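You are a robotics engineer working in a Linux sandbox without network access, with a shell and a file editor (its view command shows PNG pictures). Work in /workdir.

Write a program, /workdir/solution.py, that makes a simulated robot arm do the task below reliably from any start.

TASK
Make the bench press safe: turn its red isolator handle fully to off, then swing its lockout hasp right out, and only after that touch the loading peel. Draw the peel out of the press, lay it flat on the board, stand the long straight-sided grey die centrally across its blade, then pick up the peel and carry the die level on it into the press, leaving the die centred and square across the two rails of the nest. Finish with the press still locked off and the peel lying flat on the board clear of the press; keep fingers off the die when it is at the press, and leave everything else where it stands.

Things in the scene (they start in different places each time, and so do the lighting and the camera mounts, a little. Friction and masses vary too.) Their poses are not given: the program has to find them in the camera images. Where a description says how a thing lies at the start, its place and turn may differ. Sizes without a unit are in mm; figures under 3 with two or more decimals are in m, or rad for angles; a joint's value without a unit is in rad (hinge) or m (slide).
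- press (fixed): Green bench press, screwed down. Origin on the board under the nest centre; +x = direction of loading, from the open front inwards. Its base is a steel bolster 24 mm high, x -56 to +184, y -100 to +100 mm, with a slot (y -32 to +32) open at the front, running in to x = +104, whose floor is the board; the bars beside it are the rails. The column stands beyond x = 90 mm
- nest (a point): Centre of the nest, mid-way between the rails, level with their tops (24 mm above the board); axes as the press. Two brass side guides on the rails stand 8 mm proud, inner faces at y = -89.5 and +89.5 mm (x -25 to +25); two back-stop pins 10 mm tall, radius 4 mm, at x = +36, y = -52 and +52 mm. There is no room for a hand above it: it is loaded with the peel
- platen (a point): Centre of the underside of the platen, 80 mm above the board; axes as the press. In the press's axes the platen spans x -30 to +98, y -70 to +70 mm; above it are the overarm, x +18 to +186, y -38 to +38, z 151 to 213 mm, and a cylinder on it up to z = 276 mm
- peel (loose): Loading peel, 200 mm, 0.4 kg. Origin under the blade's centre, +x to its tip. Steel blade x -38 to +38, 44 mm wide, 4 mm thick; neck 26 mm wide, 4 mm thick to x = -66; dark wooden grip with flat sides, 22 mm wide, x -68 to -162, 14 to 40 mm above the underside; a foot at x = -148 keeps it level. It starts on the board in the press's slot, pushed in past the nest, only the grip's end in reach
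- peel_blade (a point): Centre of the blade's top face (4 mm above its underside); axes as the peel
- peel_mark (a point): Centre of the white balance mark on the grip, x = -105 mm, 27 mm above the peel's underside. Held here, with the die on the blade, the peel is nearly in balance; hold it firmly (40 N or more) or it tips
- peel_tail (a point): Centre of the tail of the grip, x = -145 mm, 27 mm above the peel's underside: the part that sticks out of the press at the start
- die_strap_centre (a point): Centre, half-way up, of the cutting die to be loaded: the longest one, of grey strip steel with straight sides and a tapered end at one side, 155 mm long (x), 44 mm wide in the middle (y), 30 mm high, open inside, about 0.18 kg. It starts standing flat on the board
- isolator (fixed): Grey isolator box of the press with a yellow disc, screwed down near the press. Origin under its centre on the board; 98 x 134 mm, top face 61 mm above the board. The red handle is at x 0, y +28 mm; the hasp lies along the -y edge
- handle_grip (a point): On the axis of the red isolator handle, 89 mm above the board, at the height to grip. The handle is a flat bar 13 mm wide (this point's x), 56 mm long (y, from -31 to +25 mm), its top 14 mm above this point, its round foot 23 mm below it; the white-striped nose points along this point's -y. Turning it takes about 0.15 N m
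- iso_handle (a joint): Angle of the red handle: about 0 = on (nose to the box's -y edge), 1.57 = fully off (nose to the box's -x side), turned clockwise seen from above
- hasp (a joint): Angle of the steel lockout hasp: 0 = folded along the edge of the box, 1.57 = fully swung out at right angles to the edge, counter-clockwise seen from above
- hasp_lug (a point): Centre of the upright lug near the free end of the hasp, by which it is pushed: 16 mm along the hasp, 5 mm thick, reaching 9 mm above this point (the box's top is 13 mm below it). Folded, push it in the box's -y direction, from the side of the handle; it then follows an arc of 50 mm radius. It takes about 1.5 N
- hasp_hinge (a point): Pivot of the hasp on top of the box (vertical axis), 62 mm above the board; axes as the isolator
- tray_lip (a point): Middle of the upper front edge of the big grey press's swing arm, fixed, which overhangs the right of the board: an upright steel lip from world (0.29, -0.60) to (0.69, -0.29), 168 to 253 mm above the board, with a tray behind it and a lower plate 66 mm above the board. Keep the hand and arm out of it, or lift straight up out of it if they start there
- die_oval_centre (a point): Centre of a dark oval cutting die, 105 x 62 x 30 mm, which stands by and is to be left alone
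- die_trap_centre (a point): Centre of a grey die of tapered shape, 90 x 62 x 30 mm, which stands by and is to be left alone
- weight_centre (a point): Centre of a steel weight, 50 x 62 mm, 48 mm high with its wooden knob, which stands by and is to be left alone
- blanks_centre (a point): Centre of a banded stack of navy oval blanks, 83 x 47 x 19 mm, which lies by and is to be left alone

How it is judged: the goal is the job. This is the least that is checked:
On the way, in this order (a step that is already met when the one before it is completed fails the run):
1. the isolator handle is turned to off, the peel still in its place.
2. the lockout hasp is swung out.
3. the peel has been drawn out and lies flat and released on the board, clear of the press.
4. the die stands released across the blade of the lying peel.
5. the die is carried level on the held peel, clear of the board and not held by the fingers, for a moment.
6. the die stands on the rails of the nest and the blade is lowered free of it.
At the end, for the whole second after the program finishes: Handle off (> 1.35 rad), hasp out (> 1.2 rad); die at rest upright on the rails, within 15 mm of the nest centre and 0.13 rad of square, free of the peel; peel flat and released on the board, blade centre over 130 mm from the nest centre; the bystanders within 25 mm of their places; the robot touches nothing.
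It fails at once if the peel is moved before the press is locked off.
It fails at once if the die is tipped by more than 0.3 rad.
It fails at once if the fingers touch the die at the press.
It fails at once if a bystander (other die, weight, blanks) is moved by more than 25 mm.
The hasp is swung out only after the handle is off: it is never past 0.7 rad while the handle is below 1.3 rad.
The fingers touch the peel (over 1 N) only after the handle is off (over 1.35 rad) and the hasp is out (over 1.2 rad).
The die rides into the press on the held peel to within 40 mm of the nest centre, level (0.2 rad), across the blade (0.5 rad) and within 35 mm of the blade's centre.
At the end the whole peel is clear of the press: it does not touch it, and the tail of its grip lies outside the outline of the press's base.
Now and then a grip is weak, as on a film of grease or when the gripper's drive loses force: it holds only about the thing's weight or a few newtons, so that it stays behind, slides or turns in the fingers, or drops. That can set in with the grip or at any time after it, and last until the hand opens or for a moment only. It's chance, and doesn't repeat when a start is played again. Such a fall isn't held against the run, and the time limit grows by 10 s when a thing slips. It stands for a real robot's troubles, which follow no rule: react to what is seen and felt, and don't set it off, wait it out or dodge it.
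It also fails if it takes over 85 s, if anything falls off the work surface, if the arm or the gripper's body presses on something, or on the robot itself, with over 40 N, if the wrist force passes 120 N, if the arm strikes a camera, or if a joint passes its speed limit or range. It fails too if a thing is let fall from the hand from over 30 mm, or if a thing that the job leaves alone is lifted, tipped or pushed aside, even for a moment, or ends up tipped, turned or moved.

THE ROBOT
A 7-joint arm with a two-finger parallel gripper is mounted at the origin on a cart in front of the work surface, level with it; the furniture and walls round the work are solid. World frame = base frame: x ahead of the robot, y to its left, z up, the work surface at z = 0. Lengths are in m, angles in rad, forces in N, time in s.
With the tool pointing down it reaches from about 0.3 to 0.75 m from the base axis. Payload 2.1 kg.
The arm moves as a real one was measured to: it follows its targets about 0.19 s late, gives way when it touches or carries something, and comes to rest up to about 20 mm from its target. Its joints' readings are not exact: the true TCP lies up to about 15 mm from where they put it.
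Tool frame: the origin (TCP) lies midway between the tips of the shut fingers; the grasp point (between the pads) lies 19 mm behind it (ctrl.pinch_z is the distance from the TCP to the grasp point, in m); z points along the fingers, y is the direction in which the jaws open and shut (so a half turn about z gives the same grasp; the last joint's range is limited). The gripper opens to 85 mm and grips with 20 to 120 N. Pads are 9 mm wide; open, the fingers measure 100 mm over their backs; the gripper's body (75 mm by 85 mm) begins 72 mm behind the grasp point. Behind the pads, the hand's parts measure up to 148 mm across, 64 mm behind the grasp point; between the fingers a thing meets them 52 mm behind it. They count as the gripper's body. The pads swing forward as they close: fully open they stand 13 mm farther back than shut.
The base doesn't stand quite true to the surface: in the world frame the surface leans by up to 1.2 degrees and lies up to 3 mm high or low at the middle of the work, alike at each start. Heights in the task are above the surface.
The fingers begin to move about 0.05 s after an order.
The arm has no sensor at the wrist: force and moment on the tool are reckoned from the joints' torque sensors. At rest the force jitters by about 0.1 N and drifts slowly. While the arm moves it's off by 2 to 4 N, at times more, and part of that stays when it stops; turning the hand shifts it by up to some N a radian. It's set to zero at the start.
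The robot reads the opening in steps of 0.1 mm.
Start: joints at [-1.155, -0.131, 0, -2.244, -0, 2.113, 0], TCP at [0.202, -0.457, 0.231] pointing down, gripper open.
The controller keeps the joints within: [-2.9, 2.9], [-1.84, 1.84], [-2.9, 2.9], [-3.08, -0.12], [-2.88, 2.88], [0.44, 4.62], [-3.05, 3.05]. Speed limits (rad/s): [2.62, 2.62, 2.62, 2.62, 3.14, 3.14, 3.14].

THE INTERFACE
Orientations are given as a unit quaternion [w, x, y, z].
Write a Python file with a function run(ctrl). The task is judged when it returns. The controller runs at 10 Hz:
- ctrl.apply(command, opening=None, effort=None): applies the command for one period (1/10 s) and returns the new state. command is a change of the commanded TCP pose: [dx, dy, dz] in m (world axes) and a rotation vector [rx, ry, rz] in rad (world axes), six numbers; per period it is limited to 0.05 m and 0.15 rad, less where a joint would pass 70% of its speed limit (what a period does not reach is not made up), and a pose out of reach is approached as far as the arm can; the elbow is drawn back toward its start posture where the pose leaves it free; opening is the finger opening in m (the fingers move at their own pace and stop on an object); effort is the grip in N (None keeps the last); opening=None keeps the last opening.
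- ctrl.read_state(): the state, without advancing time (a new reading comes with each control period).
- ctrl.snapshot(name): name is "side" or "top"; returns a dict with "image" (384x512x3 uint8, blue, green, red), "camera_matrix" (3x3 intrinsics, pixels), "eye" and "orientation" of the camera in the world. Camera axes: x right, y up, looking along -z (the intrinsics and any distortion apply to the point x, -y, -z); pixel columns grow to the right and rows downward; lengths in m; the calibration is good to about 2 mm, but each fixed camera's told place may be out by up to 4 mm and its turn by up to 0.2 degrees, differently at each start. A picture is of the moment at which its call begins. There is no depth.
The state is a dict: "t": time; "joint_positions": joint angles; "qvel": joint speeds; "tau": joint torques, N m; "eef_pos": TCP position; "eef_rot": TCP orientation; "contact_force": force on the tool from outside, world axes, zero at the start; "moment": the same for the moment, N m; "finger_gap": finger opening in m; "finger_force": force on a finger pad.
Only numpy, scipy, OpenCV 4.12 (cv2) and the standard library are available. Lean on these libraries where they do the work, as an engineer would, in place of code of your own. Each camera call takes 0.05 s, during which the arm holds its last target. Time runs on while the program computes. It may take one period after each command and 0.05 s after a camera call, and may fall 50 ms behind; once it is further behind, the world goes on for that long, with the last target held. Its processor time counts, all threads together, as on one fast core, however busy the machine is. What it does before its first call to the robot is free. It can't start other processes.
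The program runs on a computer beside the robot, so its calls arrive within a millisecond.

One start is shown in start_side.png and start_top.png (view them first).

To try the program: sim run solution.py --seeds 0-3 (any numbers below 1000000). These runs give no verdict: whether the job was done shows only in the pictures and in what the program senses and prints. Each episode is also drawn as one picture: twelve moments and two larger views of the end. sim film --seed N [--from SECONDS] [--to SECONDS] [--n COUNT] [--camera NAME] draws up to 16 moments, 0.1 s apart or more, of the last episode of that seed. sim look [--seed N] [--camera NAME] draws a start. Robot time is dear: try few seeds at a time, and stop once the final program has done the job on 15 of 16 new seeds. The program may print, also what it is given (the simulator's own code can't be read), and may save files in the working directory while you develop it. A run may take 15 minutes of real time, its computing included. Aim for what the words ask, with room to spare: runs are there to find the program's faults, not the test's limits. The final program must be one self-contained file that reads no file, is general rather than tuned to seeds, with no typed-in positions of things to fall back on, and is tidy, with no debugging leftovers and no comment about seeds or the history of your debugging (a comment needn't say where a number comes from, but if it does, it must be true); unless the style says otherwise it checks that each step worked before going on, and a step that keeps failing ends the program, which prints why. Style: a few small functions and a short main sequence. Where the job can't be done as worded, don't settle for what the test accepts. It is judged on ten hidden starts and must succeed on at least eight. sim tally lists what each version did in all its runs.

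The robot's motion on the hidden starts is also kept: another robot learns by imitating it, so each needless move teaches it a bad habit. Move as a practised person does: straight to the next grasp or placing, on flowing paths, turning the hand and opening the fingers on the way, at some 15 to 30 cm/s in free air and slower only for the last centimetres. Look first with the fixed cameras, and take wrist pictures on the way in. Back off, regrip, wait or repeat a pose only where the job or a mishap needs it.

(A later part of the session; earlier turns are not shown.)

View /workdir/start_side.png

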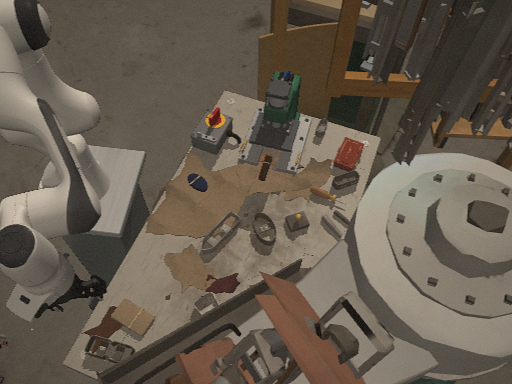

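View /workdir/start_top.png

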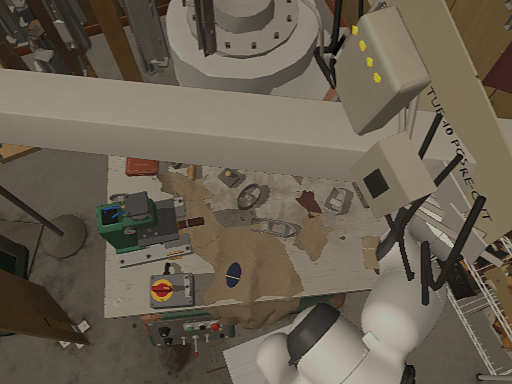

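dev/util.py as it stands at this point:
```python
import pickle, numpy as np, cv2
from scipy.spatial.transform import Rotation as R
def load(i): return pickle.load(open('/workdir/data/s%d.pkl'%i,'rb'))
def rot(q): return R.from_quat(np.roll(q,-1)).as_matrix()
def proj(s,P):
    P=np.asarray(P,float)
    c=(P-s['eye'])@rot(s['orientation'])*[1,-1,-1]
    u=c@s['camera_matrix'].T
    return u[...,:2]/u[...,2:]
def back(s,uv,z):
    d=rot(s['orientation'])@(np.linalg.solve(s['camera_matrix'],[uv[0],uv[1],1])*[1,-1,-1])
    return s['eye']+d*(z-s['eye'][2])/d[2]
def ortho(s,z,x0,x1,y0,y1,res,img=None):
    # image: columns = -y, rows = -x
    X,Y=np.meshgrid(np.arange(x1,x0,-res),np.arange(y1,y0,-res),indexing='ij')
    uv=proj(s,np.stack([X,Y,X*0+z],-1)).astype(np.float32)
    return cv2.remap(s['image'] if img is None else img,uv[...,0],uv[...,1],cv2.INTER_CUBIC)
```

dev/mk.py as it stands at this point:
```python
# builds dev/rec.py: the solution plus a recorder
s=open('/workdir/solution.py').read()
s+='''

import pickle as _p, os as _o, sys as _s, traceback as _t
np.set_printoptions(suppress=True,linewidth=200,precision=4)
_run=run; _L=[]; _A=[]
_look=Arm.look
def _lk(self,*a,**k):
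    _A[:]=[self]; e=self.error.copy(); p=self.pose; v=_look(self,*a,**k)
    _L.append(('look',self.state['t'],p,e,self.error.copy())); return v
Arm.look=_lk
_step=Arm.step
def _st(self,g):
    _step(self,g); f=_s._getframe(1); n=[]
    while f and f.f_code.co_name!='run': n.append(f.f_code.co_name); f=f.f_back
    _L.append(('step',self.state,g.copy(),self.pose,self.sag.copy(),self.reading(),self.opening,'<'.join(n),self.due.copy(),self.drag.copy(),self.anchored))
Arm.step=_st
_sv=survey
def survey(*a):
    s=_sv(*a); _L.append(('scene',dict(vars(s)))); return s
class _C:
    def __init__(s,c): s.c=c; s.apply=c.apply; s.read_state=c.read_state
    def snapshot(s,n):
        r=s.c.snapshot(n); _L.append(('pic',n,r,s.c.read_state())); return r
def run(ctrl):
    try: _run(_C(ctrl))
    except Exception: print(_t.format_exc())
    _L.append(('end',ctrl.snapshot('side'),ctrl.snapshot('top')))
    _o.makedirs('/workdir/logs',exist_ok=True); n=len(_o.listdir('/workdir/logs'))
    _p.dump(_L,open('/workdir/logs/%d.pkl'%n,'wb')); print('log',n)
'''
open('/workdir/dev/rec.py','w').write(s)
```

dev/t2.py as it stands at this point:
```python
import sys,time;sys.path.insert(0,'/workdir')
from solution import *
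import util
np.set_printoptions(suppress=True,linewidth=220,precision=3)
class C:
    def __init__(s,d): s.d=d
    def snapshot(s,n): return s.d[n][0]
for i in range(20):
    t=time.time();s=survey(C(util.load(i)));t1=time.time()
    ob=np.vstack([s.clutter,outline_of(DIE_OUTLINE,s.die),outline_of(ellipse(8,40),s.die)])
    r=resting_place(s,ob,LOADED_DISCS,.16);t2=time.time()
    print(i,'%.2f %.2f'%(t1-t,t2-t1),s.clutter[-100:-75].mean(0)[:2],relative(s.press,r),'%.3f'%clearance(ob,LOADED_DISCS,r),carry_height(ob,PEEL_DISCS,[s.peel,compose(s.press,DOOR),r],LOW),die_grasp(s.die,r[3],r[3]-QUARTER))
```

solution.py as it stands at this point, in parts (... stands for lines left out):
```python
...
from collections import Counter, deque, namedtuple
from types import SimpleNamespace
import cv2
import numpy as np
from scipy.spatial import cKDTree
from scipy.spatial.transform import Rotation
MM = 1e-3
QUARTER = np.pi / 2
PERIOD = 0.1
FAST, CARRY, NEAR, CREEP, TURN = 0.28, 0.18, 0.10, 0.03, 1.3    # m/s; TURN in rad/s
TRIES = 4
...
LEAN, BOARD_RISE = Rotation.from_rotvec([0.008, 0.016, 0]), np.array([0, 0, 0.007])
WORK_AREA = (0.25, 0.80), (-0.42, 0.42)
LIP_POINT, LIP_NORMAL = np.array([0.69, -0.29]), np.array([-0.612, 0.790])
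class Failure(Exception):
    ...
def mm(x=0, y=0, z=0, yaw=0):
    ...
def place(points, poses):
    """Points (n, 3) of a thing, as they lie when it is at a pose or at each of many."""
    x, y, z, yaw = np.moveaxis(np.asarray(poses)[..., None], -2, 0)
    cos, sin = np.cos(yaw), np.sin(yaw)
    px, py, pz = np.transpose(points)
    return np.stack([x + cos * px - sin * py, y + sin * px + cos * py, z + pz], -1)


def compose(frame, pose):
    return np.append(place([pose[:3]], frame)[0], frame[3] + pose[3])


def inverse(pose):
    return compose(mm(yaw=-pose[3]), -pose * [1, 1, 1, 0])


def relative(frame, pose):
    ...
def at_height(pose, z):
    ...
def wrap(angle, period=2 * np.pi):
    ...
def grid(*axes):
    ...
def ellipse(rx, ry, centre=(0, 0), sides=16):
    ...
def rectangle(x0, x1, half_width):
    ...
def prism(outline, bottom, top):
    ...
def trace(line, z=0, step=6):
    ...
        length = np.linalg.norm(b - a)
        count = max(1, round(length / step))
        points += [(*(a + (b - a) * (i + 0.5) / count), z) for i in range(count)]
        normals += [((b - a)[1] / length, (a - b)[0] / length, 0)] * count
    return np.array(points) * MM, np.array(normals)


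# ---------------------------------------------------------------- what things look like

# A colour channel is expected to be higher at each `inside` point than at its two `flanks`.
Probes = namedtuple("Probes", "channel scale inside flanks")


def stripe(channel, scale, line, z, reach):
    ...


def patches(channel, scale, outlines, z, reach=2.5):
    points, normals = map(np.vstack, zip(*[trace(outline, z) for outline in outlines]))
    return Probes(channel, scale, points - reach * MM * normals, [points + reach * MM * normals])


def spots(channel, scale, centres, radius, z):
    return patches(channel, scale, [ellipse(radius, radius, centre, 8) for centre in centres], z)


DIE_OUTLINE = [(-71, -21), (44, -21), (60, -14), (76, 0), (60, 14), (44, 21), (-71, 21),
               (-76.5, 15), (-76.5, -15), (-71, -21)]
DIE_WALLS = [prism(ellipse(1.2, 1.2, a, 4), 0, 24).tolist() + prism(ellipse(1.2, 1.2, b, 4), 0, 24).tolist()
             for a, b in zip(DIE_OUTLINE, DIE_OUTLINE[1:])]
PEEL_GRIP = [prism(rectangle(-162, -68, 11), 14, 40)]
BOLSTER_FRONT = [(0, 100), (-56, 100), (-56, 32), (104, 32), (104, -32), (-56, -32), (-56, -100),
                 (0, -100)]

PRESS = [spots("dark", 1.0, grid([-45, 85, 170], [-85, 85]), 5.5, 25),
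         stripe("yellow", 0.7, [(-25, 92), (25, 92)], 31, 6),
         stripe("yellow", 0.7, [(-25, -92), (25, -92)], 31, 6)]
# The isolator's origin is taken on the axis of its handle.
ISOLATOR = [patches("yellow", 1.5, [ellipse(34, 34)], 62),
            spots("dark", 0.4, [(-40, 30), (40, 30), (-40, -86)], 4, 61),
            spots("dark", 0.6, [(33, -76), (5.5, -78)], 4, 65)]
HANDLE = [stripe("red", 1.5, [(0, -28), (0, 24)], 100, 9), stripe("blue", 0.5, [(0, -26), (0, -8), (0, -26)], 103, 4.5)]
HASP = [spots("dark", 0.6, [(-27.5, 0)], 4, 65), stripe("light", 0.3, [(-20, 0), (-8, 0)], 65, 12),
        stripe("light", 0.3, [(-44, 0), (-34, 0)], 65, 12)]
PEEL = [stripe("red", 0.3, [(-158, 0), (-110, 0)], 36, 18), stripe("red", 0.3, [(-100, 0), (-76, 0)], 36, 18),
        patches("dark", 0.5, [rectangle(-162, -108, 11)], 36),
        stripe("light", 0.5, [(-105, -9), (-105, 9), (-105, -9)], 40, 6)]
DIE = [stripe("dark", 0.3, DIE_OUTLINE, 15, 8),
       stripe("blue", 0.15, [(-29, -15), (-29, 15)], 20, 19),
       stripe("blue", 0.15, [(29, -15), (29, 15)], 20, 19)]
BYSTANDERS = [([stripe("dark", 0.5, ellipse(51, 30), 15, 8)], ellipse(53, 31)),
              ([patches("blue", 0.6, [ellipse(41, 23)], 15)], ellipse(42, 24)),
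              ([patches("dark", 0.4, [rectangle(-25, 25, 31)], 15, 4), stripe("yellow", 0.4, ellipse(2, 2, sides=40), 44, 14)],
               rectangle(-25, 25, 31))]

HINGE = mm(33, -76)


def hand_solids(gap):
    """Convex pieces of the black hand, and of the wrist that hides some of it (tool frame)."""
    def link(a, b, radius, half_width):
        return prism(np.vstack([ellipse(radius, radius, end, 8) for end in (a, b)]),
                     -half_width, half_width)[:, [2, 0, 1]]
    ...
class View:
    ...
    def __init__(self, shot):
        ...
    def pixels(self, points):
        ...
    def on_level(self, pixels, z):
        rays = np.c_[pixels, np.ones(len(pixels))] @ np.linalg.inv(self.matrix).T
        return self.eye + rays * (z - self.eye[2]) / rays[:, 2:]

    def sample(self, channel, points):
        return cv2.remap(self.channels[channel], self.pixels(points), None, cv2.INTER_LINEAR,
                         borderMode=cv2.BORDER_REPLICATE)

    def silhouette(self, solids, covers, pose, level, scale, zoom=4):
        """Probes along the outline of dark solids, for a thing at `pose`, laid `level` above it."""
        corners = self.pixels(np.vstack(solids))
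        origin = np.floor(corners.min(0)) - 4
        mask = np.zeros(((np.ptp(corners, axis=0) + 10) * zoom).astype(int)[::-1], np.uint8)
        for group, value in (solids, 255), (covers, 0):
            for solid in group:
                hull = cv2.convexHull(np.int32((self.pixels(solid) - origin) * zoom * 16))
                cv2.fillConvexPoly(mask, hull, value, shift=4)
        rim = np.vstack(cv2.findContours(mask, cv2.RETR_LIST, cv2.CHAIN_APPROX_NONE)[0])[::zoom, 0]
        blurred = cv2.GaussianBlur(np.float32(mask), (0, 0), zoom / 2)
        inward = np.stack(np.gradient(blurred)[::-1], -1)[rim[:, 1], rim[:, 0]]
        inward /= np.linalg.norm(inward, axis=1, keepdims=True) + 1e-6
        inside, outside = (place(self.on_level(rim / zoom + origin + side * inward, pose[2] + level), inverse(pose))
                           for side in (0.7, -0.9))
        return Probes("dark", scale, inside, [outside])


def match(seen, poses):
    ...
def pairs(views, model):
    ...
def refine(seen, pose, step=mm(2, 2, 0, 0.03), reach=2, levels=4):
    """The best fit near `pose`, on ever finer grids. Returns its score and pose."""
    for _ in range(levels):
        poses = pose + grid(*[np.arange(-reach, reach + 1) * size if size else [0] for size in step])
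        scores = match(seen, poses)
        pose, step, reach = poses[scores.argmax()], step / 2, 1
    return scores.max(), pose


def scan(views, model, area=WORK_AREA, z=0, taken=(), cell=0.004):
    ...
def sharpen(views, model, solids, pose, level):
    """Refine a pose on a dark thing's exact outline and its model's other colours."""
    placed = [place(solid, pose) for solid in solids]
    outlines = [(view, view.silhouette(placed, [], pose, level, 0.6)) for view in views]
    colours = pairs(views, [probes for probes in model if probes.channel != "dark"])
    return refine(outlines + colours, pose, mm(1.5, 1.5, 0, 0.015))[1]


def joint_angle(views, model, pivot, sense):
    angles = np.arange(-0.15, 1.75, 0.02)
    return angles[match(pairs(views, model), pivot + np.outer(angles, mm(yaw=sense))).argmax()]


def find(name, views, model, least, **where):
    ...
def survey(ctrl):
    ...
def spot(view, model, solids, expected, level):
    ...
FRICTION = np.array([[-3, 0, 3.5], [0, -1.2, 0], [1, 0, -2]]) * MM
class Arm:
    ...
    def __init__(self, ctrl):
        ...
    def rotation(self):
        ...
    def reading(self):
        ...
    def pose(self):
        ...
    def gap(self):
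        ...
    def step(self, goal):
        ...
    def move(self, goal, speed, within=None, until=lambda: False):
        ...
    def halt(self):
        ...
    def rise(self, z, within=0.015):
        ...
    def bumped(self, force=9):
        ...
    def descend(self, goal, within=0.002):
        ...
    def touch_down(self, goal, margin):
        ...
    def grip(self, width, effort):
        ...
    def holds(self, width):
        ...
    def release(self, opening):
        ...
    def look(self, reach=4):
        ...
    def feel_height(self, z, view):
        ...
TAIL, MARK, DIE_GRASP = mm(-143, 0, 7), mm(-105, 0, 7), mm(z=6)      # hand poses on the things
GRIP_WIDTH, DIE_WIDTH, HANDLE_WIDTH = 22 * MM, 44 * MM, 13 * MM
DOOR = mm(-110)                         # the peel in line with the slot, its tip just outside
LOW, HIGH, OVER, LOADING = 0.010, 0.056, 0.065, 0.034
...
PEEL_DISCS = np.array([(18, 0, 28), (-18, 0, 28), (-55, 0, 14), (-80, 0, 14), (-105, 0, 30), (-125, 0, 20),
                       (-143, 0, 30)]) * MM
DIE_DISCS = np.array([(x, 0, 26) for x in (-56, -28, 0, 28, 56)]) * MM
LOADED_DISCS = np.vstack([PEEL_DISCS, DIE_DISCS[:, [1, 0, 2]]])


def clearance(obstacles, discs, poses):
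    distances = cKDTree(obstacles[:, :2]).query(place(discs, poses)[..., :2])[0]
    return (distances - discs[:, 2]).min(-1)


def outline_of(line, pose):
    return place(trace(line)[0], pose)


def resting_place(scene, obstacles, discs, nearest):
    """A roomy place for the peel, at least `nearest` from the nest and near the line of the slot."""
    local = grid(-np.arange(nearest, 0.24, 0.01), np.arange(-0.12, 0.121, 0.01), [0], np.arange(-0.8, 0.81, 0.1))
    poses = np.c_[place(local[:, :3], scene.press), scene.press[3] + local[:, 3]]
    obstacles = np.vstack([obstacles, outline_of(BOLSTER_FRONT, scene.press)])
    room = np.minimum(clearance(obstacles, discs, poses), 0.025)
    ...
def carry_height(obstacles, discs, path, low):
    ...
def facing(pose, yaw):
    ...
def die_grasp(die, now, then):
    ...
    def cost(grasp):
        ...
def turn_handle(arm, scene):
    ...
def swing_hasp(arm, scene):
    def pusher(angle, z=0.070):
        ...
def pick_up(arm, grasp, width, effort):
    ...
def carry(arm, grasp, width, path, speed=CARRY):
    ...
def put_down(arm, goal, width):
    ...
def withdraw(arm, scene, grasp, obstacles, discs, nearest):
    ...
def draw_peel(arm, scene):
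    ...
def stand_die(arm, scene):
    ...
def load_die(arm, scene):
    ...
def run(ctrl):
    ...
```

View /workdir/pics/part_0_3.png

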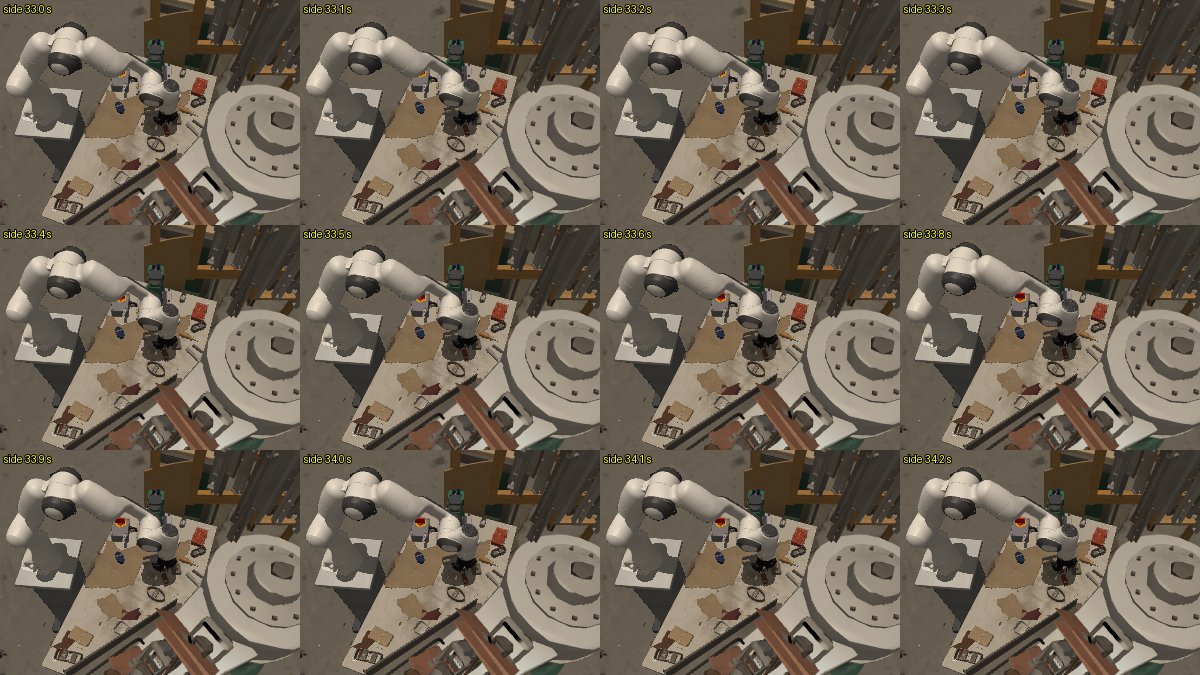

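```bash
cd /workdir/dev; cat > t3.py <<'E'
import sys,time;sys.path.insert(0,'/workdir')
from solution import *
import util
np.set_printoptions(suppress=True,linewidth=220,precision=3)
ims=[]
M=[patches("dark", 0.3, [rectangle(-25, 25, 31)], 10, 6), stripe("yellow", 0.4, ellipse(2, 2, sides=40), 42, 14), stripe("light", 0.4, ellipse(2, 2, sides=20), 42, 14)]
for i in range(20):
    d=util.load(i);V=[View(d[c][0]) for c in('side','top')]
    s,p=scan(V,M,area=((.64,.74),(-.07,.07)));s2,p2=scan(V,M);print(i,s,p,s2,p2)
    g=grid(np.arange(-60,60,.5)*MM,np.arange(-60,60,.5)*MM,[.02]);u=V[0].pixels(place(g,p)).reshape(240,240,2)
    ims.append(cv2.remap(d['side'][0]['image'],u,None,cv2.INTER_CUBIC))
cv2.imwrite('/tmp/a.png',np.vstack([np.hstack(ims[j:j+5]) for j in range(0,20,5)]))
E
python3 t3.py
```

View /tmp/a.png

```text
0 0.5734574 [ 0.678 -0.032  0.     2.   ] 0.6515759 [ 0.388  0.08   0.    -1.628]
1 0.36209652 [ 0.736  0.006  0.    -2.158] 0.36175492 [ 0.413 -0.013  0.    -1.958]
2 0.5410208 [0.688 0.016 0.    1.655] 0.5410208 [0.688 0.016 0.    1.655]
3 0.40549925 [ 0.706 -0.004  0.    -2.958] 0.5010033 [ 0.393  0.039  0.    -2.808]
4 0.36901662 [ 0.71  -0.016  0.    -2.138] 0.43239558 [0.395 0.053 0.    1.055]
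5 0.68087935 [ 0.718  0.002  0.    -0.858] 0.6346309 [ 0.406  0.053  0.    -0.928]
6 0.34813246 [ 0.726 -0.002  0.    -1.338] 0.47688377 [ 0.4    0.047  0.    -0.528]
7 0.6009671 [ 0.709  0.012  0.    -1.228] 0.5306255 [0.4   0.084 0.    1.425]
8 0.581023 [ 0.734  0.008  0.    -1.128] 0.556129 [0.41  0.049 0.    2.025]
9 0.5171879 [0.704 0.006 0.    1.07 ] 0.57604426 [ 0.414  0.046  0.    -1.438]
10 0.3925937 [ 0.72  -0.034  0.     0.96 ] 0.42141366 [ 0.417  0.072  0.    -1.928]
11 0.4887527 [ 0.675 -0.009  0.     2.515] 0.4952908 [ 0.4    0.328  0.    -1.628]
12 0.59257764 [0.684 0.045 0.    1.185] 0.59257764 [0.684 0.045 0.    1.185]
13 0.41628137 [ 0.71   0.001  0.    -2.408] 0.5223684 [0.385 0.041 0.    1.855]
14 0.563368 [ 0.712 -0.023  0.     2.655] 0.563368 [ 0.712 -0.023  0.     2.655]
15 0.6121525 [ 0.703  0.022  0.    -2.443] 0.6121525 [ 0.703  0.022  0.    -2.443]
16 0.6048669 [ 0.705 -0.02   0.     2.015] 0.6048669 [ 0.705 -0.02   0.     2.015]
17 0.3585467 [ 0.721  0.008  0.    -0.468] 0.424086 [0.417 0.301 0.    0.825]
18 0.67708904 [ 0.683 -0.03   0.    -1.398] 0.67708904 [ 0.683 -0.03   0.    -1.398]
19 0.5737366 [0.686 0.01  0.    1.045] 0.5013511 [ 0.384  0.109  0.    -0.328]
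```

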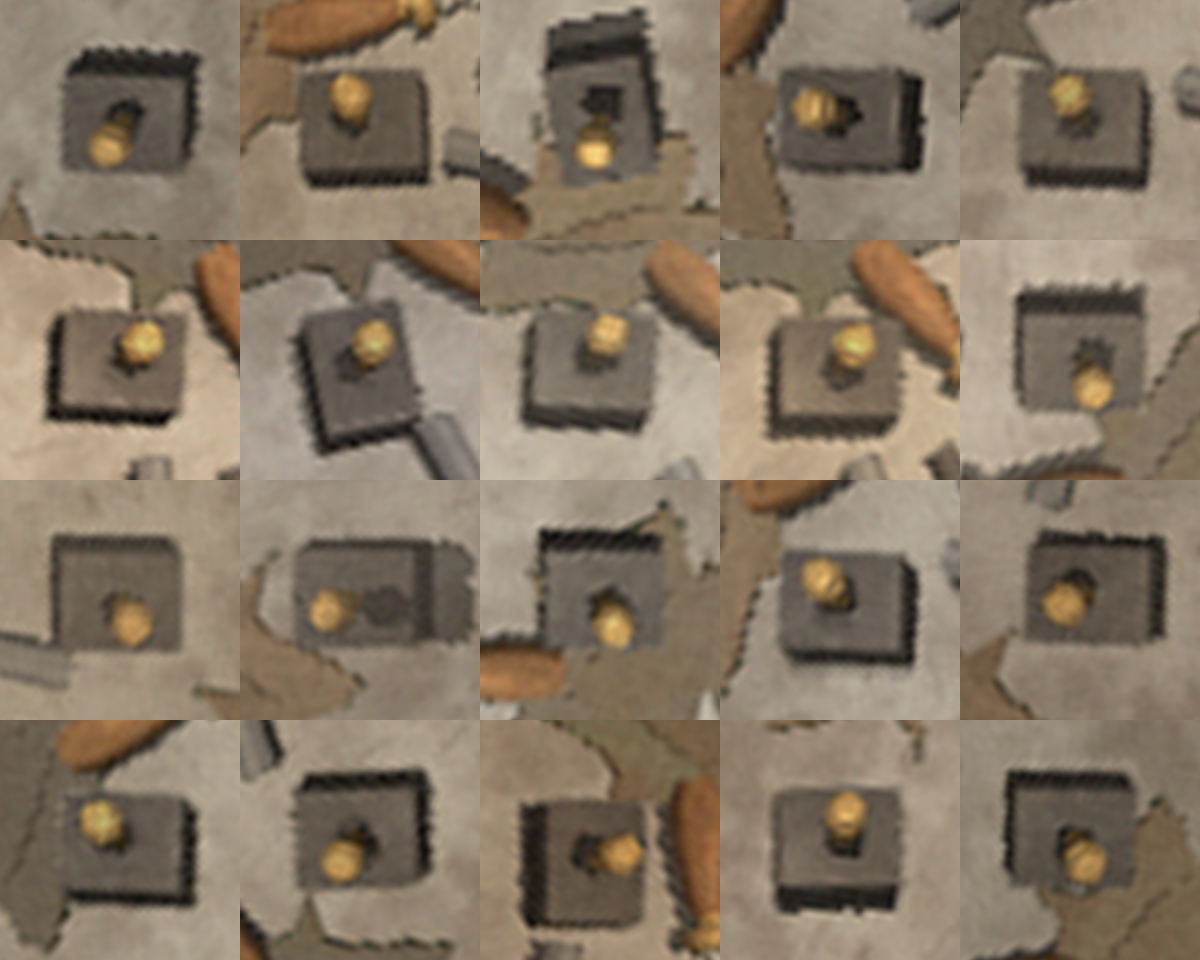

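```bash
cd /workdir/dev; cat > a5.py <<'E'
from util import *
import sys
np.set_printoptions(suppress=True,linewidth=200,precision=1)
seqs=[]
log,pics=pickle.load(open('/workdir/data/ex1.pkl','rb'))
due=log[0][0].copy();prev=log[0];S=[]
for c,s in log:
    due=due+(prev[0]-due)*(1-np.exp((prev[1]['t']-s['t'])/.133));prev=(c,s);M=rot(s['eef_rot'])
    S.append((np.r_[s['eef_pos'],np.arctan2(M[1,0],M[0,0]),M[1,2],-M[0,2]],np.r_[due,0,0],True,c))
seqs.append(S)
for n in sys.argv[1:]:
    L=[e for e in pickle.load(open('/workdir/logs/%s.pkl'%n,'rb')) if e[0]=='step']
    G=np.array([b[2]-(b[3]-b[5][:4]) for b in L]);G=np.array([G[max(0,k-3):k+1].mean(0) for k in range(len(G))])
    seqs.append([(b[5],b[8],not b[10] and b[1]['finger_force']<1 and 'touch' not in b[7],g) for b,g in zip(L,G)])
W=np.array([1,1,1,.1,.2,.2])*1000
for band in (.002,.004,.008):
  A=[];Y=[]
  for S in seqs:
    h=np.zeros(3);F=[];E=[];ok=[];f=np.zeros(6);fp=f
    for (r0,d0,_,g0),(r,d,v,g) in zip(S,S[1:]):
        az=np.arctan2(r[1],r[0]);c,n=np.cos(az),np.sin(az);Q=np.eye(6);Q[:2,:2]=Q[4:,4:]=[[c,n],[-n,c]]
        vv=(g-g0)[:3];h=h+vv/band;h/=max(1,np.linalg.norm(h))
        f=f+.53*(fp-f);fp=np.r_[Q[:3,:3]@h,Q[:3,:3]@vv*100]
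        F.append(f);E.append(W*(Q@(r-d)));ok.append(v)
    F=np.array(F);E=np.array(E);ok=np.array(ok);m=np.convolve(ok,np.ones(5),'valid')==5
    A.append((F[4:]-F[:-4])[m]);Y.append((E[4:]-E[:-4])[m])
  A=np.vstack(A);Y=np.vstack(Y);w=np.linalg.lstsq(A,Y,rcond=None)[0];print(band,len(A),Y.std(0),(Y-A@w).std(0));print(w.T)
E
python3 a5.py 1
```

```text
0.002 413 [4.4 2.9 3.7 0.8 1.2 1.8] [2.5 2.9 2.2 0.7 1.2 1.2]
[[-3.6 -0.6  4.3 -5.9  0.1  0.1]
 [-0.1 -0.9  0.1 -0.   0.2 -1.3]
 [ 0.8  0.3  0.   4.8  0.5 -6.8]
 [ 0.5  0.8 -0.5 -0.1  0.   0.5]
 [ 0.3  0.4 -0.2 -0.2 -0.6  0.2]
 [-1.5  0.1 -1.4 -2.3  0.3  0.5]]
0.004 413 [4.4 2.9 3.7 0.8 1.2 1.8] [2.4 2.9 2.2 0.7 1.2 1.1]
[[-4.7 -0.3  4.9 -5.5  0.1  0. ]
 [-0.1 -1.  -0.  -0.1  0.2 -1.3]
 [ 1.2  0.3 -0.4  4.7  0.5 -6.5]
 [ 0.5  0.9 -0.4 -0.1  0.   0.4]
 [ 0.3  0.4 -0.2 -0.2 -0.6  0.2]
 [-1.9  0.  -1.7 -2.2  0.3  0.8]]
0.008 413 [4.4 2.9 3.7 0.8 1.2 1.8] [2.3 2.9 2.2 0.7 1.2 1.1]
[[-5.6  0.1  4.9 -5.3  0.   0.8]
 [ 0.3 -0.9 -0.  -0.2  0.2 -1.2]
 [ 1.4  0.5 -1.   4.6  0.5 -6.3]
 [ 0.6  1.  -0.2 -0.2 -0.   0.2]
 [ 0.2  0.5 -0.  -0.1 -0.6  0.1]
 [-2.3 -0.1 -2.  -2.   0.3  0.9]]
```

```bash
cd /workdir; python3 - <<'E'
s=open('solution.py').read()
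def rep(a,b):
    global s
    assert s.count(a)==1,(a,s.count(a)); s=s.replace(a,b)
rep('''def compose(frame, pose):
    return np.append(place([pose[:3]], frame)[0], frame[3] + pose[3])
''','''def compose(frame, poses):
    """A pose (or each of many) given in `frame`, as it lies in the frame's own surroundings."""
    flat = np.reshape(poses, (-1, 4))
    return np.c_[place(flat[:, :3], frame), frame[3] + flat[:, 3]].reshape(np.shape(poses))
''')
rep('''def spots(''','''def knob(channel, scale, z, reach, weight):
    around = prism(ellipse(reach, reach, sides=8)[1:], z, z)[::2]
    return Probes(channel, scale, np.tile([0, 0, z * MM], (weight, 1)), [np.tile(p, (weight, 1)) for p in around])


def spots(''')
rep('''stripe("yellow", 0.4, ellipse(2, 2, sides=40), 44, 14)],
               rectangle(-25, 25, 31))]''','''knob("yellow", 0.4, 42, 16, 40)],
               ellipse(38, 38))]''')
rep("[rectangle(-25, 25, 31)], 15, 4)","[rectangle(-25, 25, 31)], 12, 6)")
rep('''HANDLE = [stripe("red", 1.5, [(0, -28), (0, 24)], 100, 9), stripe("blue", 0.5, [(0, -26), (0, -8), (0, -26)], 103, 4.5)]''',
'''HANDLE = [prism(rectangle(-6.5, 6.5, 28), 66, 103) - [0, 3 * MM, 0], prism(ellipse(20, 20), 62, 66)]''')
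rep('''[prism(ellipse(1.2, 1.2, a, 4), 0, 24).tolist() + prism(ellipse(1.2, 1.2, b, 4), 0, 24).tolist()
''','''[prism(np.vstack([ellipse(1.2, 1.2, a, 4), ellipse(1.2, 1.2, b, 4)]), 0, 24)
''')
rep('''def silhouette(self, solids, covers, pose, level, scale, zoom=4):
        """Probes along the outline of dark solids, for a thing at `pose`, laid `level` above it."""''','''def silhouette(self, channel, scale, solids, pose, level, covers=(), zoom=4):
        """Probes along the outline of convex solids, in the frame `pose` and `level` above it."""''')
rep('Probes("dark", scale, inside, [outside])','Probes(channel, scale, inside, [outside])')
rep('view.silhouette(placed, [], pose, level, 0.6)','view.silhouette("dark", 0.6, placed, pose, level)')
rep('''    for _ in range(levels):
        poses = pose + grid(*[np.arange(-reach, reach + 1) * size if size else [0] for size in step])
''','''    pivot = np.vstack([probes.inside for _, probes in seen]).mean(0)
    for _ in range(levels):
        counts = np.where(step, reach, 0)
        shifts = grid(*[np.arange(-n, n + 1) for n in counts]) * step
        shifts[:, :3] += pivot - place([pivot], shifts * [0, 0, 0, 1])[:, 0]
        poses = compose(pose, shifts)
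''')
s=s[:s.index("def joint_angle")]
s+='''def handle_angle(views, isolator):
    def fit(angle):
        solids = [place(solid, isolator - mm(yaw=angle)) for solid in HANDLE]
        return match([(view, view.silhouette("red", 1, solids, isolator, 0.08)) for view in views], [isolator])[0]

    return max(np.arange(0, 1.6, 0.04), key=fit)


def hasp_angle(views, isolator):
    angles = np.arange(0, 1.6, 0.02)
    poses = compose(isolator, HINGE) + np.outer(angles, mm(yaw=1))
    return angles[match(pairs(views, HASP), poses).argmax()]


def find(name, views, model, least, **where):
    score, pose = scan(views, model, **where)
    if score < least:
        raise Failure(f"cannot see the {name}")
    return pose


def survey(ctrl):
    """Locate everything in both cameras, moving the top one into line with the side one."""
    views = side, top = View(ctrl.snapshot("side")), View(ctrl.snapshot("top"))
    rough = find("press", views, PRESS, 0.15)
    press, from_top = (refine(pairs([view], PRESS), rough, reach=4)[1] for view in views)
    top_shift = (press - from_top)[:3]
    top.eye += top_shift
    isolator = refine(pairs(views, ISOLATOR), find("isolator", views, ISOLATOR, 0.25))[1]
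    peel = sharpen(views, PEEL, PEEL_GRIP, find("peel", views, PEEL, 0.3), 0.03)
    die = sharpen(views, DIE, DIE_WALLS, find("die", views, DIE, 0.2), 0.012)
    taken = [isolator, compose(peel, mm(-105)), die, *compose(press, grid([0, 0.08], [-0.08, 0, 0.08], [0], [0]))]
    clutter = [outline_of(ISOLATOR_OUTLINE, isolator)]
    for model, outline in BYSTANDERS:
        taken.append(scan([side], model, taken=taken)[1])
        clutter.append(outline_of(outline, taken[-1]))
    return SimpleNamespace(press=press, isolator=isolator, peel=peel, die=die, clutter=np.vstack(clutter),
                           handle=handle_angle(views, isolator), hasp=hasp_angle(views, isolator),
                           top_shift=top_shift)


def spot_peel(view, expected):
    """The peel's pose, if it is seen near where it should be."""
    score, pose = refine(pairs([view], PEEL), expected, mm(3, 3, 0, 0.06), reach=(10, 3, 0, 2), levels=2)
    print("  peel", score, relative(expected, sharpen([view], PEEL, PEEL_GRIP, pose, 0.03)))
    return sharpen([view], PEEL, PEEL_GRIP, pose, 0.03) if score > 0.33 else None


def spot_die(view, expected):
    """The die's pose, if it is seen clearly near where it should be. Shadows can hide it."""
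    score, pose = refine(pairs([view], DIE), expected, mm(3, 3, 0, 0.05), reach=4, levels=2)
    print("  die", score, relative(expected, sharpen([view], DIE, DIE_WALLS, pose, 0.012)))
    return sharpen([view], DIE, DIE_WALLS, pose, 0.012) if score > 0.4 else None


# ---------------------------------------------------------------- the arm

# How far the joints' drag leaves the hand off its path (radial, across, up), fitted to free motion:
# by its direction of travel, and by its travel in one period.
DRY_DRAG = np.array([[-4.5, 0, 4.5], [0, -1, 0], [1, 0, -0.5]]) * MM
VISCOUS_DRAG = np.array([[-0.5, 0, 0], [0, 0, 0], [0.45, 0, -0.6]])


class Arm:
    """Steers the hand along smoothed straight lines, making up for its sag and its reading error."""

    def __init__(self, ctrl):
        self.ctrl, self.state = ctrl, ctrl.read_state()
        self.error = np.zeros(4)        # true pose minus read pose
        self.due = np.zeros(6)          # the reading (pose, then tilt) that the commands should have led to
        self.sent = self.aim = self.due = self.reading()
        self.sag, self.heading = np.zeros(6), np.zeros(3)
        self.anchored = False           # while the hand is held in place, giving way is not sag
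        self.forces = deque([self.state["contact_force"]] * 6, maxlen=6)
        self.opening, self.effort = self.gap, 40
        self.halt()
        self.home = self.goal

    def rotation(self):
        return LEAN.inv() * Rotation.from_quat(np.roll(self.state["eef_rot"], -1))

    def reading(self):
        axes = self.rotation().as_matrix()
        yaw = self.due[3] + wrap(np.arctan2(axes[1, 0], axes[0, 0]) - self.due[3])
        return np.r_[LEAN.inv().apply(self.state["eef_pos"]) - BOARD_RISE, yaw, axes[1, 2], -axes[0, 2]]

    @property
    def pose(self):
        return self.reading()[:4] + self.error

    @property
    def gap(self):
        return self.state["finger_gap"]

    def halt(self):
        """Stop where the hand is."""
        self.goal = self.pose
        self.recent = deque([self.goal - self.error] * 4, maxlen=4)

    def drag(self, target, travel):
        self.heading += travel / 0.004
        self.heading /= max(1, np.linalg.norm(self.heading))
        axes = Rotation.from_rotvec([0, 0, np.arctan2(target[1], target[0])]).as_matrix()
        return np.r_[axes @ (DRY_DRAG @ axes.T @ self.heading + VISCOUS_DRAG @ axes.T @ travel), 0, 0, 0]

    def step(self, goal):
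        """Run one control period."""
        previous, then = np.mean(self.recent, 0), self.state["t"]
        self.recent.append(goal - self.error)
        target = np.mean(self.recent, 0)
        aim = np.r_[target, 0, 0] - self.sag
        command = aim - self.drag(target, (target - previous)[:3])
        old, new = (Rotation.from_rotvec([*c[4:], 0]) * Rotation.from_rotvec([0, 0, c[3]]) for c in (self.sent, command))
        change = LEAN.apply([(command - self.sent)[:3], (new * old.inv()).as_rotvec()]).ravel()
        self.state = self.ctrl.apply(change, opening=self.opening, effort=self.effort)
        self.due = self.due + (self.aim - self.due) * (1 - np.exp((then - self.state["t"]) / 0.133))
        self.goal, self.aim, self.sent = goal, aim, command
        self.forces.append(self.state["contact_force"])
        if not self.anchored:
            self.sag += 0.3 * (self.reading() - self.due - self.sag)

    def move(self, goal, speed, within=None, until=lambda: False):
        """Head for `goal`; flow on into the next move, or first get `within` reach of it.

        Returns False if `until` cut the move short.
        """
        way = goal - self.goal
        count = max(1, round(max(np.linalg.norm(way[:3]) / speed, abs(way[3]) / TURN) / PERIOD + 0.3))
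        for index, pose in enumerate([*np.linspace(self.goal, goal, count + 1)[1:], *[goal] * 10]):
            if index >= count and (within is None or np.linalg.norm((self.pose - goal) * [1, 1, 1, 0.06]) < within):
                break
            self.step(pose)
            if until():
                self.halt()
                return False
        return True

    def rise(self, z, within=0.02):
        self.anchored = False
        self.move(at_height(self.goal, z), CARRY, within)

    def bumped(self):
        return self.forces[-1][2] - self.forces[0][2] > 9

    def descend(self, goal, within=0.004):
        """Go down to `goal`. False if something is in the way."""
        return self.move(goal, NEAR, within, self.bumped)

    def touch_down(self, goal, margin):
        """Go down until something is felt. True if that is within `margin` of `goal`."""
        if not self.descend(goal + mm(z=margin / MM), within=0.012):
            return False
        free, sag = np.median(self.forces, 0)[2], self.sag[2]
        touched = not self.move(goal - mm(z=margin / MM), CREEP, 0.002, lambda: self.forces[-1][2] > free + 5)
        self.sag[2], self.anchored = sag, True
        return touched

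    def grip(self, width, effort):
        """Close the fingers. True if they stop on something of this width."""
        self.opening, self.effort, self.anchored = 0, effort, True
        for _ in range(10):
            before = self.gap
            self.step(self.goal)
            if before - self.gap < 0.5 * MM and self.gap < width + 5 * MM:
                break
        return self.holds(width)

    def holds(self, width):
        return width - 8 * MM < self.gap < width + 2 * MM       # the pads give by some millimetres

    def release(self, opening):
        self.opening = opening
        for _ in range(8):
            self.step(self.goal)
            if self.gap > opening - 8 * MM:
                break

    def look(self, reach=4):
        """Take a side picture, and correct the hand's position by its outline there."""
        view, pose, turn = View(self.ctrl.snapshot("side")), self.pose, self.rotation()
        solids, covers = ([turn.apply(piece) + pose[:3] for piece in group] for group in hand_solids(self.gap))
        outline = view.silhouette("dark", 1.2, solids, pose, 0.07, covers)
        score, seen = refine([(view, outline)], pose, mm(1.5, 1.5), reach)
        if score > 0.25:
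            self.error = self.error + seen - pose
        return view

    def feel_height(self, z, view):
        """The fingertips rest at height z: slide the hand's position along the camera's line of sight."""
        sight = self.pose[:3] + [0, 0, 0.07] - view.eye
        self.error = self.error + np.append(sight / sight[2] * (z - self.pose[2]), 0)
        self.halt()


# ---------------------------------------------------------------- planning

TAIL, MARK, DIE_GRASP = mm(-143, 0, 7), mm(-105, 0, 7), mm(z=6)     # the hand's poses on the things
GRIP_WIDTH, DIE_WIDTH, HANDLE_WIDTH = 22 * MM, 44 * MM, 13 * MM
PAST_NEST, DOOR = mm(-85), mm(-120)     # the peel with its tip clear of the platen, and of the bolster
LOW, LOADING, HIGH, OVER = 0.010, 0.034, 0.056, 0.065
RAIL_TOP = 0.024

# Footprints with room for the fingers, as discs (x, y, radius).
PEEL_DISCS = np.array([(18, 0, 30), (-18, 0, 30), (-55, 0, 22), (-80, 0, 22), (-105, 0, 30), (-125, 0, 24),
                       (-143, 0, 30)]) * MM
DIE_DISCS = np.array([(x, 0, 32) for x in (-56, -28, 0, 28, 56)]) * MM
LOADED_DISCS = np.vstack([PEEL_DISCS, DIE_DISCS[:, [1, 0, 2]]])


def clearance(obstacles, discs, poses):
    distances = cKDTree(obstacles[:, :2]).query(place(discs, poses)[..., :2])[0]
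    return (distances - discs[:, 2]).min(-1)


def resting_place(press, obstacles, discs):
    """A roomy place for the peel, well clear of the press but near the line of the slot."""
    local = grid(-np.arange(0.16, 0.24, 0.01), np.arange(-0.12, 0.121, 0.01), [0], np.arange(-0.8, 0.81, 0.1))
    poses = compose(press, local)
    room = np.minimum(clearance(np.vstack([obstacles, outline_of(BOLSTER_FRONT, press)]), discs, poses), 0.02)
    detour = np.linalg.norm((local - DOOR) * [1, 1, 0, 0.15], axis=1)
    best = np.argmax(10 * room - detour)
    if room[best] < 0:
        raise Failure("there is no room to lay the peel down")
    return poses[best]


def carry_height(obstacles, discs, path, low):
    """Low where the way is clear, else high enough to pass over everything."""
    poses = np.vstack([np.linspace(a, b, 25) for a, b in zip(path, path[1:])])
    return low if clearance(obstacles, discs, poses).min() > 0.005 else HIGH


def die_grasp(die, now, then):
    """The grasp that needs least turning, and keeps the bulge of the wrist off the big press's lip."""
    def cost(grasp):
        bulge = place(np.array([(88, -28, 0), (88, 28, 0)]) * MM, grasp - mm(yaw=QUARTER / 2))
        room = ((bulge[:, :2] - LIP_POINT) @ LIP_NORMAL).min()
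        return abs(grasp[3] - now) + abs(grasp[3] - then) + 1000 * max(0.012 - room, 0)

    grasps = [compose(die, DIE_GRASP) + mm(yaw=half_turns * np.pi) for half_turns in range(-2, 3)]
    return min((grasp for grasp in grasps if abs(grasp[3] - np.arctan2(die[1], die[0])) < 2.9), key=cost)


def askew(frame, die):
    """How the die stands relative to being centred across the peel or the nest."""
    x, y, _, yaw = relative(frame, die)
    return np.array([x, y, 0, wrap(yaw - QUARTER, np.pi)])


def near(offset, limits):
    return np.all(np.abs(offset) <= limits)


def on_rails(scene):
    return scene.die[2] > RAIL_TOP / 2


def on_blade(scene):
    return not on_rails(scene) and near(askew(scene.peel, scene.die), mm(55, 45, 0, QUARTER))


def in_slot(scene, peel):
    return relative(scene.press, peel)[0] > DOOR[0]


# ---------------------------------------------------------------- handling

def pick_up(arm, thing, grasp, width, effort):
    """Go over a thing, down, and grip it. Returns how it is held, or None after letting go again."""
    goal = compose(thing, grasp)
    arm.opening = width + 0.024
    if np.linalg.norm((arm.goal - goal)[:2]) > 0.003:
        arm.move(at_height(goal, max(OVER, arm.goal[2])), FAST, within=0.015)
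        arm.look()
    if arm.descend(goal) and arm.grip(width, effort):
        return grasp + relative(goal, arm.pose) * [1, 0, 1, 0]
    let_go(arm, width)
    return None


def carry(arm, held, width, path, speed=CARRY):
    """Take a held thing along a path of (pose, height, within). False as soon as it is lost."""
    arm.anchored = False
    return all(arm.move(compose(at_height(pose, height), held), speed, within, lambda: not arm.holds(width))
               for pose, height, within in path)


def let_go(arm, width):
    arm.release(width + 0.022)
    arm.rise(OVER)


def put_down(arm, goal, held, width):
    """Set a held thing down at `goal` and let go. True if it was felt to land there."""
    landed = arm.gap > 2 * MM and arm.touch_down(compose(goal, held), 0.008) and arm.holds(width)
    print("  landed", landed, relative(compose(goal, held), arm.pose))
    let_go(arm, width)
    return landed


def lay_peel_aside(arm, scene, held):
    """Take the held peel out of the press and lay it on the board. True if it is then seen there."""
    obstacles = scene.clutter
    if not on_rails(scene) and not on_blade(scene):
        obstacles = np.vstack([obstacles, outline_of(DIE_OUTLINE, scene.die), outline_of(ellipse(8, 40), scene.die)])
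    peel = compose(arm.goal, inverse(held))
    rest = resting_place(scene.press, obstacles, PEEL_DISCS if on_rails(scene) else LOADED_DISCS)
    past, door = compose(scene.press, [PAST_NEST, DOOR]) if in_slot(scene, peel) else (peel, peel)
    height = carry_height(obstacles, PEEL_DISCS, [past, door, rest], LOW)
    carry(arm, held, GRIP_WIDTH, [(peel, LOW, None), (past, LOW, None if height == LOW else 0.015),
                                  (door, height, None), (rest, height, 0.015)])
    put_down(arm, rest, held, GRIP_WIDTH)
    scene.peel = spot_peel(arm.look(), rest)
    return scene.peel is not None


# ---------------------------------------------------------------- the steps
# Each updates the scene, and returns False if it has lost track of the peel or the die.

def turn_handle(arm, scene):
    off = at_height(scene.isolator, 0.070)
    on = off + mm(yaw=QUARTER - scene.handle)
    arm.opening = 0.032
    arm.move(at_height(on, 0.14), FAST, within=0.08)
    arm.look(reach=15)
    arm.move(at_height(on, 0.14), FAST, within=0.015)
    view, turned = arm.look(), False
    if arm.touch_down(at_height(on, 0.066), 0.018):         # on the handle's round foot
        arm.feel_height(0.0655, view)
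        arm.anchored = False
        arm.move(on, NEAR, within=0.005)
        if arm.grip(HANDLE_WIDTH, 70):
            p0 = arm.pose
            arm.move(off - mm(yaw=0.1), NEAR, 0.001,
                     lambda: arm.pose[3] < off[3] + 0.1 and abs(arm.state["qvel"][6]) < 0.1)
            print("  turn", p0 - scene.isolator, arm.pose - scene.isolator)
            turned = arm.holds(HANDLE_WIDTH) and arm.pose[3] < off[3] + 0.1
    arm.release(max(0.034, arm.gap + 0.01))
    arm.rise(0.122, within=0.012)
    scene.handle = QUARTER if turned else handle_angle([arm.look()], scene.isolator)
    return True


def swing_hasp(arm, scene):
    def pusher(angle, z=0.070):
        return at_height(compose(compose(scene.isolator, HINGE) + mm(yaw=angle), mm(-50, 10)), z)

    start, end = max(scene.hasp - 0.3, -0.25), QUARTER + 0.08
    arm.opening = 0
    arm.move(pusher(start, 0.115), CARRY, within=0.015)
    arm.look()
    if arm.descend(pusher(start), within=0.006):
        for angle in np.linspace(start, end, int((end - start) / 0.11) + 1)[1:]:
            arm.move(pusher(angle), NEAR)
        arm.move(arm.goal, NEAR, within=0.005)
    arm.rise(0.110)
    arm.opening = GRIP_WIDTH + 0.024
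    arm.move(at_height(compose(scene.peel, TAIL), 0.105), FAST, within=0.02)
    scene.hasp = hasp_angle([arm.look()], scene.isolator)
    return True


def draw_peel(arm, scene):
    loaded = on_blade(scene)
    held = pick_up(arm, scene.peel, TAIL, GRIP_WIDTH, 70)
    return held is None or lay_peel_aside(arm, scene, held) and not loaded


def stand_die(arm, scene):
    across = mm(z=4, yaw=-QUARTER)
    grasp = die_grasp(scene.die, arm.goal[3], scene.peel[3] - QUARTER)
    start = compose(grasp, inverse(DIE_GRASP))
    held = pick_up(arm, start, DIE_GRASP, DIE_WIDTH, 60)
    if held is None:
        return False
    goal = compose(scene.peel, across)
    obstacles = np.vstack([scene.clutter, outline_of(rectangle(-162, -66, 11), scene.peel)])
    height = carry_height(obstacles, DIE_DISCS, [start, goal], 0.025)
    if carry(arm, held, DIE_WIDTH, [(start, height, 0.02), (goal, height, 0.015)], FAST):
        peel = spot_peel(arm.look(), scene.peel)
        goal = goal if peel is None else compose(peel, across)
    if not put_down(arm, goal, held, DIE_WIDTH):
        return False
    view, felt = arm.look(), compose(goal, relative(start, scene.die))
    scene.peel, seen = spot_peel(view, compose(goal, inverse(across))), spot_die(view, felt)
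    scene.die = felt if seen is None else seen
    return scene.peel is not None


def load_die(arm, scene):
    held = pick_up(arm, scene.peel, MARK, GRIP_WIDTH, 70)
    if held is None:
        return False
    load, leeway = relative(scene.peel, scene.die), mm(15, 4, 0, 0.06)
    aim = np.clip(inverse(askew(scene.peel, scene.die)), -leeway, leeway)
    door, nest = compose(scene.press, [DOOR + aim * [0, 1, 0, 1], aim])
    carry(arm, held, GRIP_WIDTH, [(scene.peel, LOADING, 0.02), (door, LOADING, 0.015)])
    view = arm.look()
    now = compose(arm.pose, inverse(held))
    spot_peel(view, now), spot_die(view, compose(now, load))
    carry(arm, held, GRIP_WIDTH, [(nest, LOADING, 0.003)], NEAR)
    view = arm.look()
    now = compose(arm.pose, inverse(held))
    spot_peel(view, now)
    carry(arm, held, GRIP_WIDTH, [(nest, LOW, 0.005)], NEAR / 2)
    scene.die = at_height(compose(nest, load), RAIL_TOP)
    lay_peel_aside(arm, scene, held)
    arm.rise(0.12)
    spot_die(arm.look(), scene.die)


def run(ctrl):
    scene = survey(ctrl)
    arm = Arm(ctrl)
    for step in turn_handle, swing_hasp, draw_peel, stand_die, load_die:
        print(step.__name__, step(arm, scene), arm.state["t"], arm.error, scene.handle, scene.hasp)
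'''
rep('''# ---------------------------------------------------------------- what things''','''def outline_of(line, pose):
    return place(trace(line)[0], pose)


# ---------------------------------------------------------------- what things''')
rep("HINGE = mm(33, -76)","HINGE = mm(33, -76)\nISOLATOR_OUTLINE = [(-49, 39), (-49, -95), (33, -140), (49, -95), (49, 39)]     # with its hasp out")
open('solution.py','w').write(s)
s=open('dev/mk.py').read()
rep("self.drag.copy(),","0,")
rep("    _L.append(('look'","    _L.append(('top',self.ctrl.c.snapshot('top'))) if TOP else 0\n    _L.append(('look'")
rep("_run=run;","TOP=%d\n_run=run;")
s=s.replace("print('log',n)\n'''","print('log',n)\n'''.replace('TOP=%d','TOP=%d'%(len(__import__('sys').argv)>1))")
open('dev/mk.py','w').write(s)
s=open('dev/t2.py').read()
rep("resting_place(s,ob,LOADED_DISCS,.16)","resting_place(s.press,ob,LOADED_DISCS)")
rep("s.clutter[-100:-75].mean(0)[:2]","s.clutter[-32:].mean(0)[:2],round(s.handle,2),s.hasp")
open('dev/t2.py','w').write(s)
E
cd dev; python3 t2.py
```

```text
0 0.98 0.02 [ 0.675 -0.034] 0.08 0.1 [-0.16  0.02  0.   -0.2 ] 0.022 0.01 [ 0.555 -0.239  0.006 -0.187]
1 0.92 0.02 [0.735 0.006] 0.0 0.08 [-0.16  0.04  0.   -0.2 ] 0.022 0.056 [ 0.681 -0.097  0.006 -0.11 ]
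2 0.96 0.02 [0.687 0.014] 0.08 0.1 [-0.16  0.03  0.   -0.1 ] 0.023 0.056 [ 0.623 -0.099  0.006 -0.685]
3 0.94 0.02 [ 0.707 -0.005] 0.08 0.02 [-0.16  0.01  0.   -0.3 ] 0.019 0.01 [ 0.521 -0.214  0.006  1.915]
4 0.92 0.02 [ 0.71  -0.018] 0.08 0.08 [-0.16  0.    0.   -0.  ] 0.024 0.01 [ 0.652 -0.17   0.006 -0.11 ]
5 0.95 0.02 [ 0.719 -0.   ] 0.04 0.14 [-0.16 -0.02  0.    0.1 ] 0.027 0.01 [ 0.501 -0.088  0.006 -0.262]
6 0.96 0.02 [ 0.727 -0.007] 0.08 0.08 [-0.16 -0.    0.   -0.  ] 0.028 0.01 [ 0.389 -0.278  0.006 -0.411]
7 0.92 0.02 [0.706 0.008] 0.0 0.12 [-0.16  0.01  0.   -0.  ] 0.028 0.01 [ 0.522 -0.254  0.006 -0.713]
8 0.95 0.02 [0.736 0.003] 0.0 0.02 [-0.16  0.    0.    0.1 ] 0.022 0.01 [ 0.592 -0.156  0.006  0.002]
9 0.93 0.02 [0.704 0.004] 0.0 0.16 [-0.16  0.01  0.   -0.  ] 0.022 0.01 [ 0.637 -0.155  0.006  0.683]
10 0.92 0.02 [ 0.722 -0.036] 0.04 0.06 [-0.16  0.01  0.   -0.3 ] 0.019 0.056 [ 0.477 -0.156  0.006 -0.61 ]
11 0.95 0.02 [ 0.677 -0.01 ] 0.08 0.08 [-0.16  0.01  0.   -0.4 ] 0.020 0.01 [ 0.442 -0.187  0.006  1.442]
12 0.94 0.02 [0.684 0.042] 0.0 0.04 [-0.16  0.02  0.   -0.  ] 0.027 0.01 [ 0.513 -0.17   0.006  0.419]
13 0.98 0.02 [ 0.709 -0.002] 0.04 0.08 [-0.16  0.02  0.   -0.2 ] 0.021 0.01 [ 0.425 -0.267  0.006 -0.357]
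14 0.96 0.02 [ 0.713 -0.029] 0.08 0.06 [-0.16  0.    0.   -0.  ] 0.039 0.01 [ 0.399 -0.285  0.006  2.159]
15 0.91 0.02 [0.703 0.018] 0.0 0.06 [-0.16  0.01  0.   -0.  ] 0.026 0.01 [ 0.416 -0.241  0.006 -0.002]
16 0.94 0.02 [ 0.706 -0.022] 0.04 0.02 [-0.16  0.    0.   -0.  ] 0.021 0.01 [ 0.633 -0.21   0.006  1.017]
17 0.96 0.02 [ 0.731 -0.003] 0.0 0.12 [-0.16  0.03  0.   -0.3 ] 0.023 0.056 [ 0.455 -0.221  0.006  0.358]
18 0.92 0.02 [ 0.683 -0.032] 0.04 0.04 [-0.16 -0.02  0.    0.2 ] 0.020 0.056 [ 0.573 -0.193  0.006  0.698]
19 0.93 0.02 [0.689 0.005] 0.04 0.12 [-0.16 -0.    0.   -0.  ] 0.022 0.01 [ 0.411 -0.25   0.006  1.621]
```

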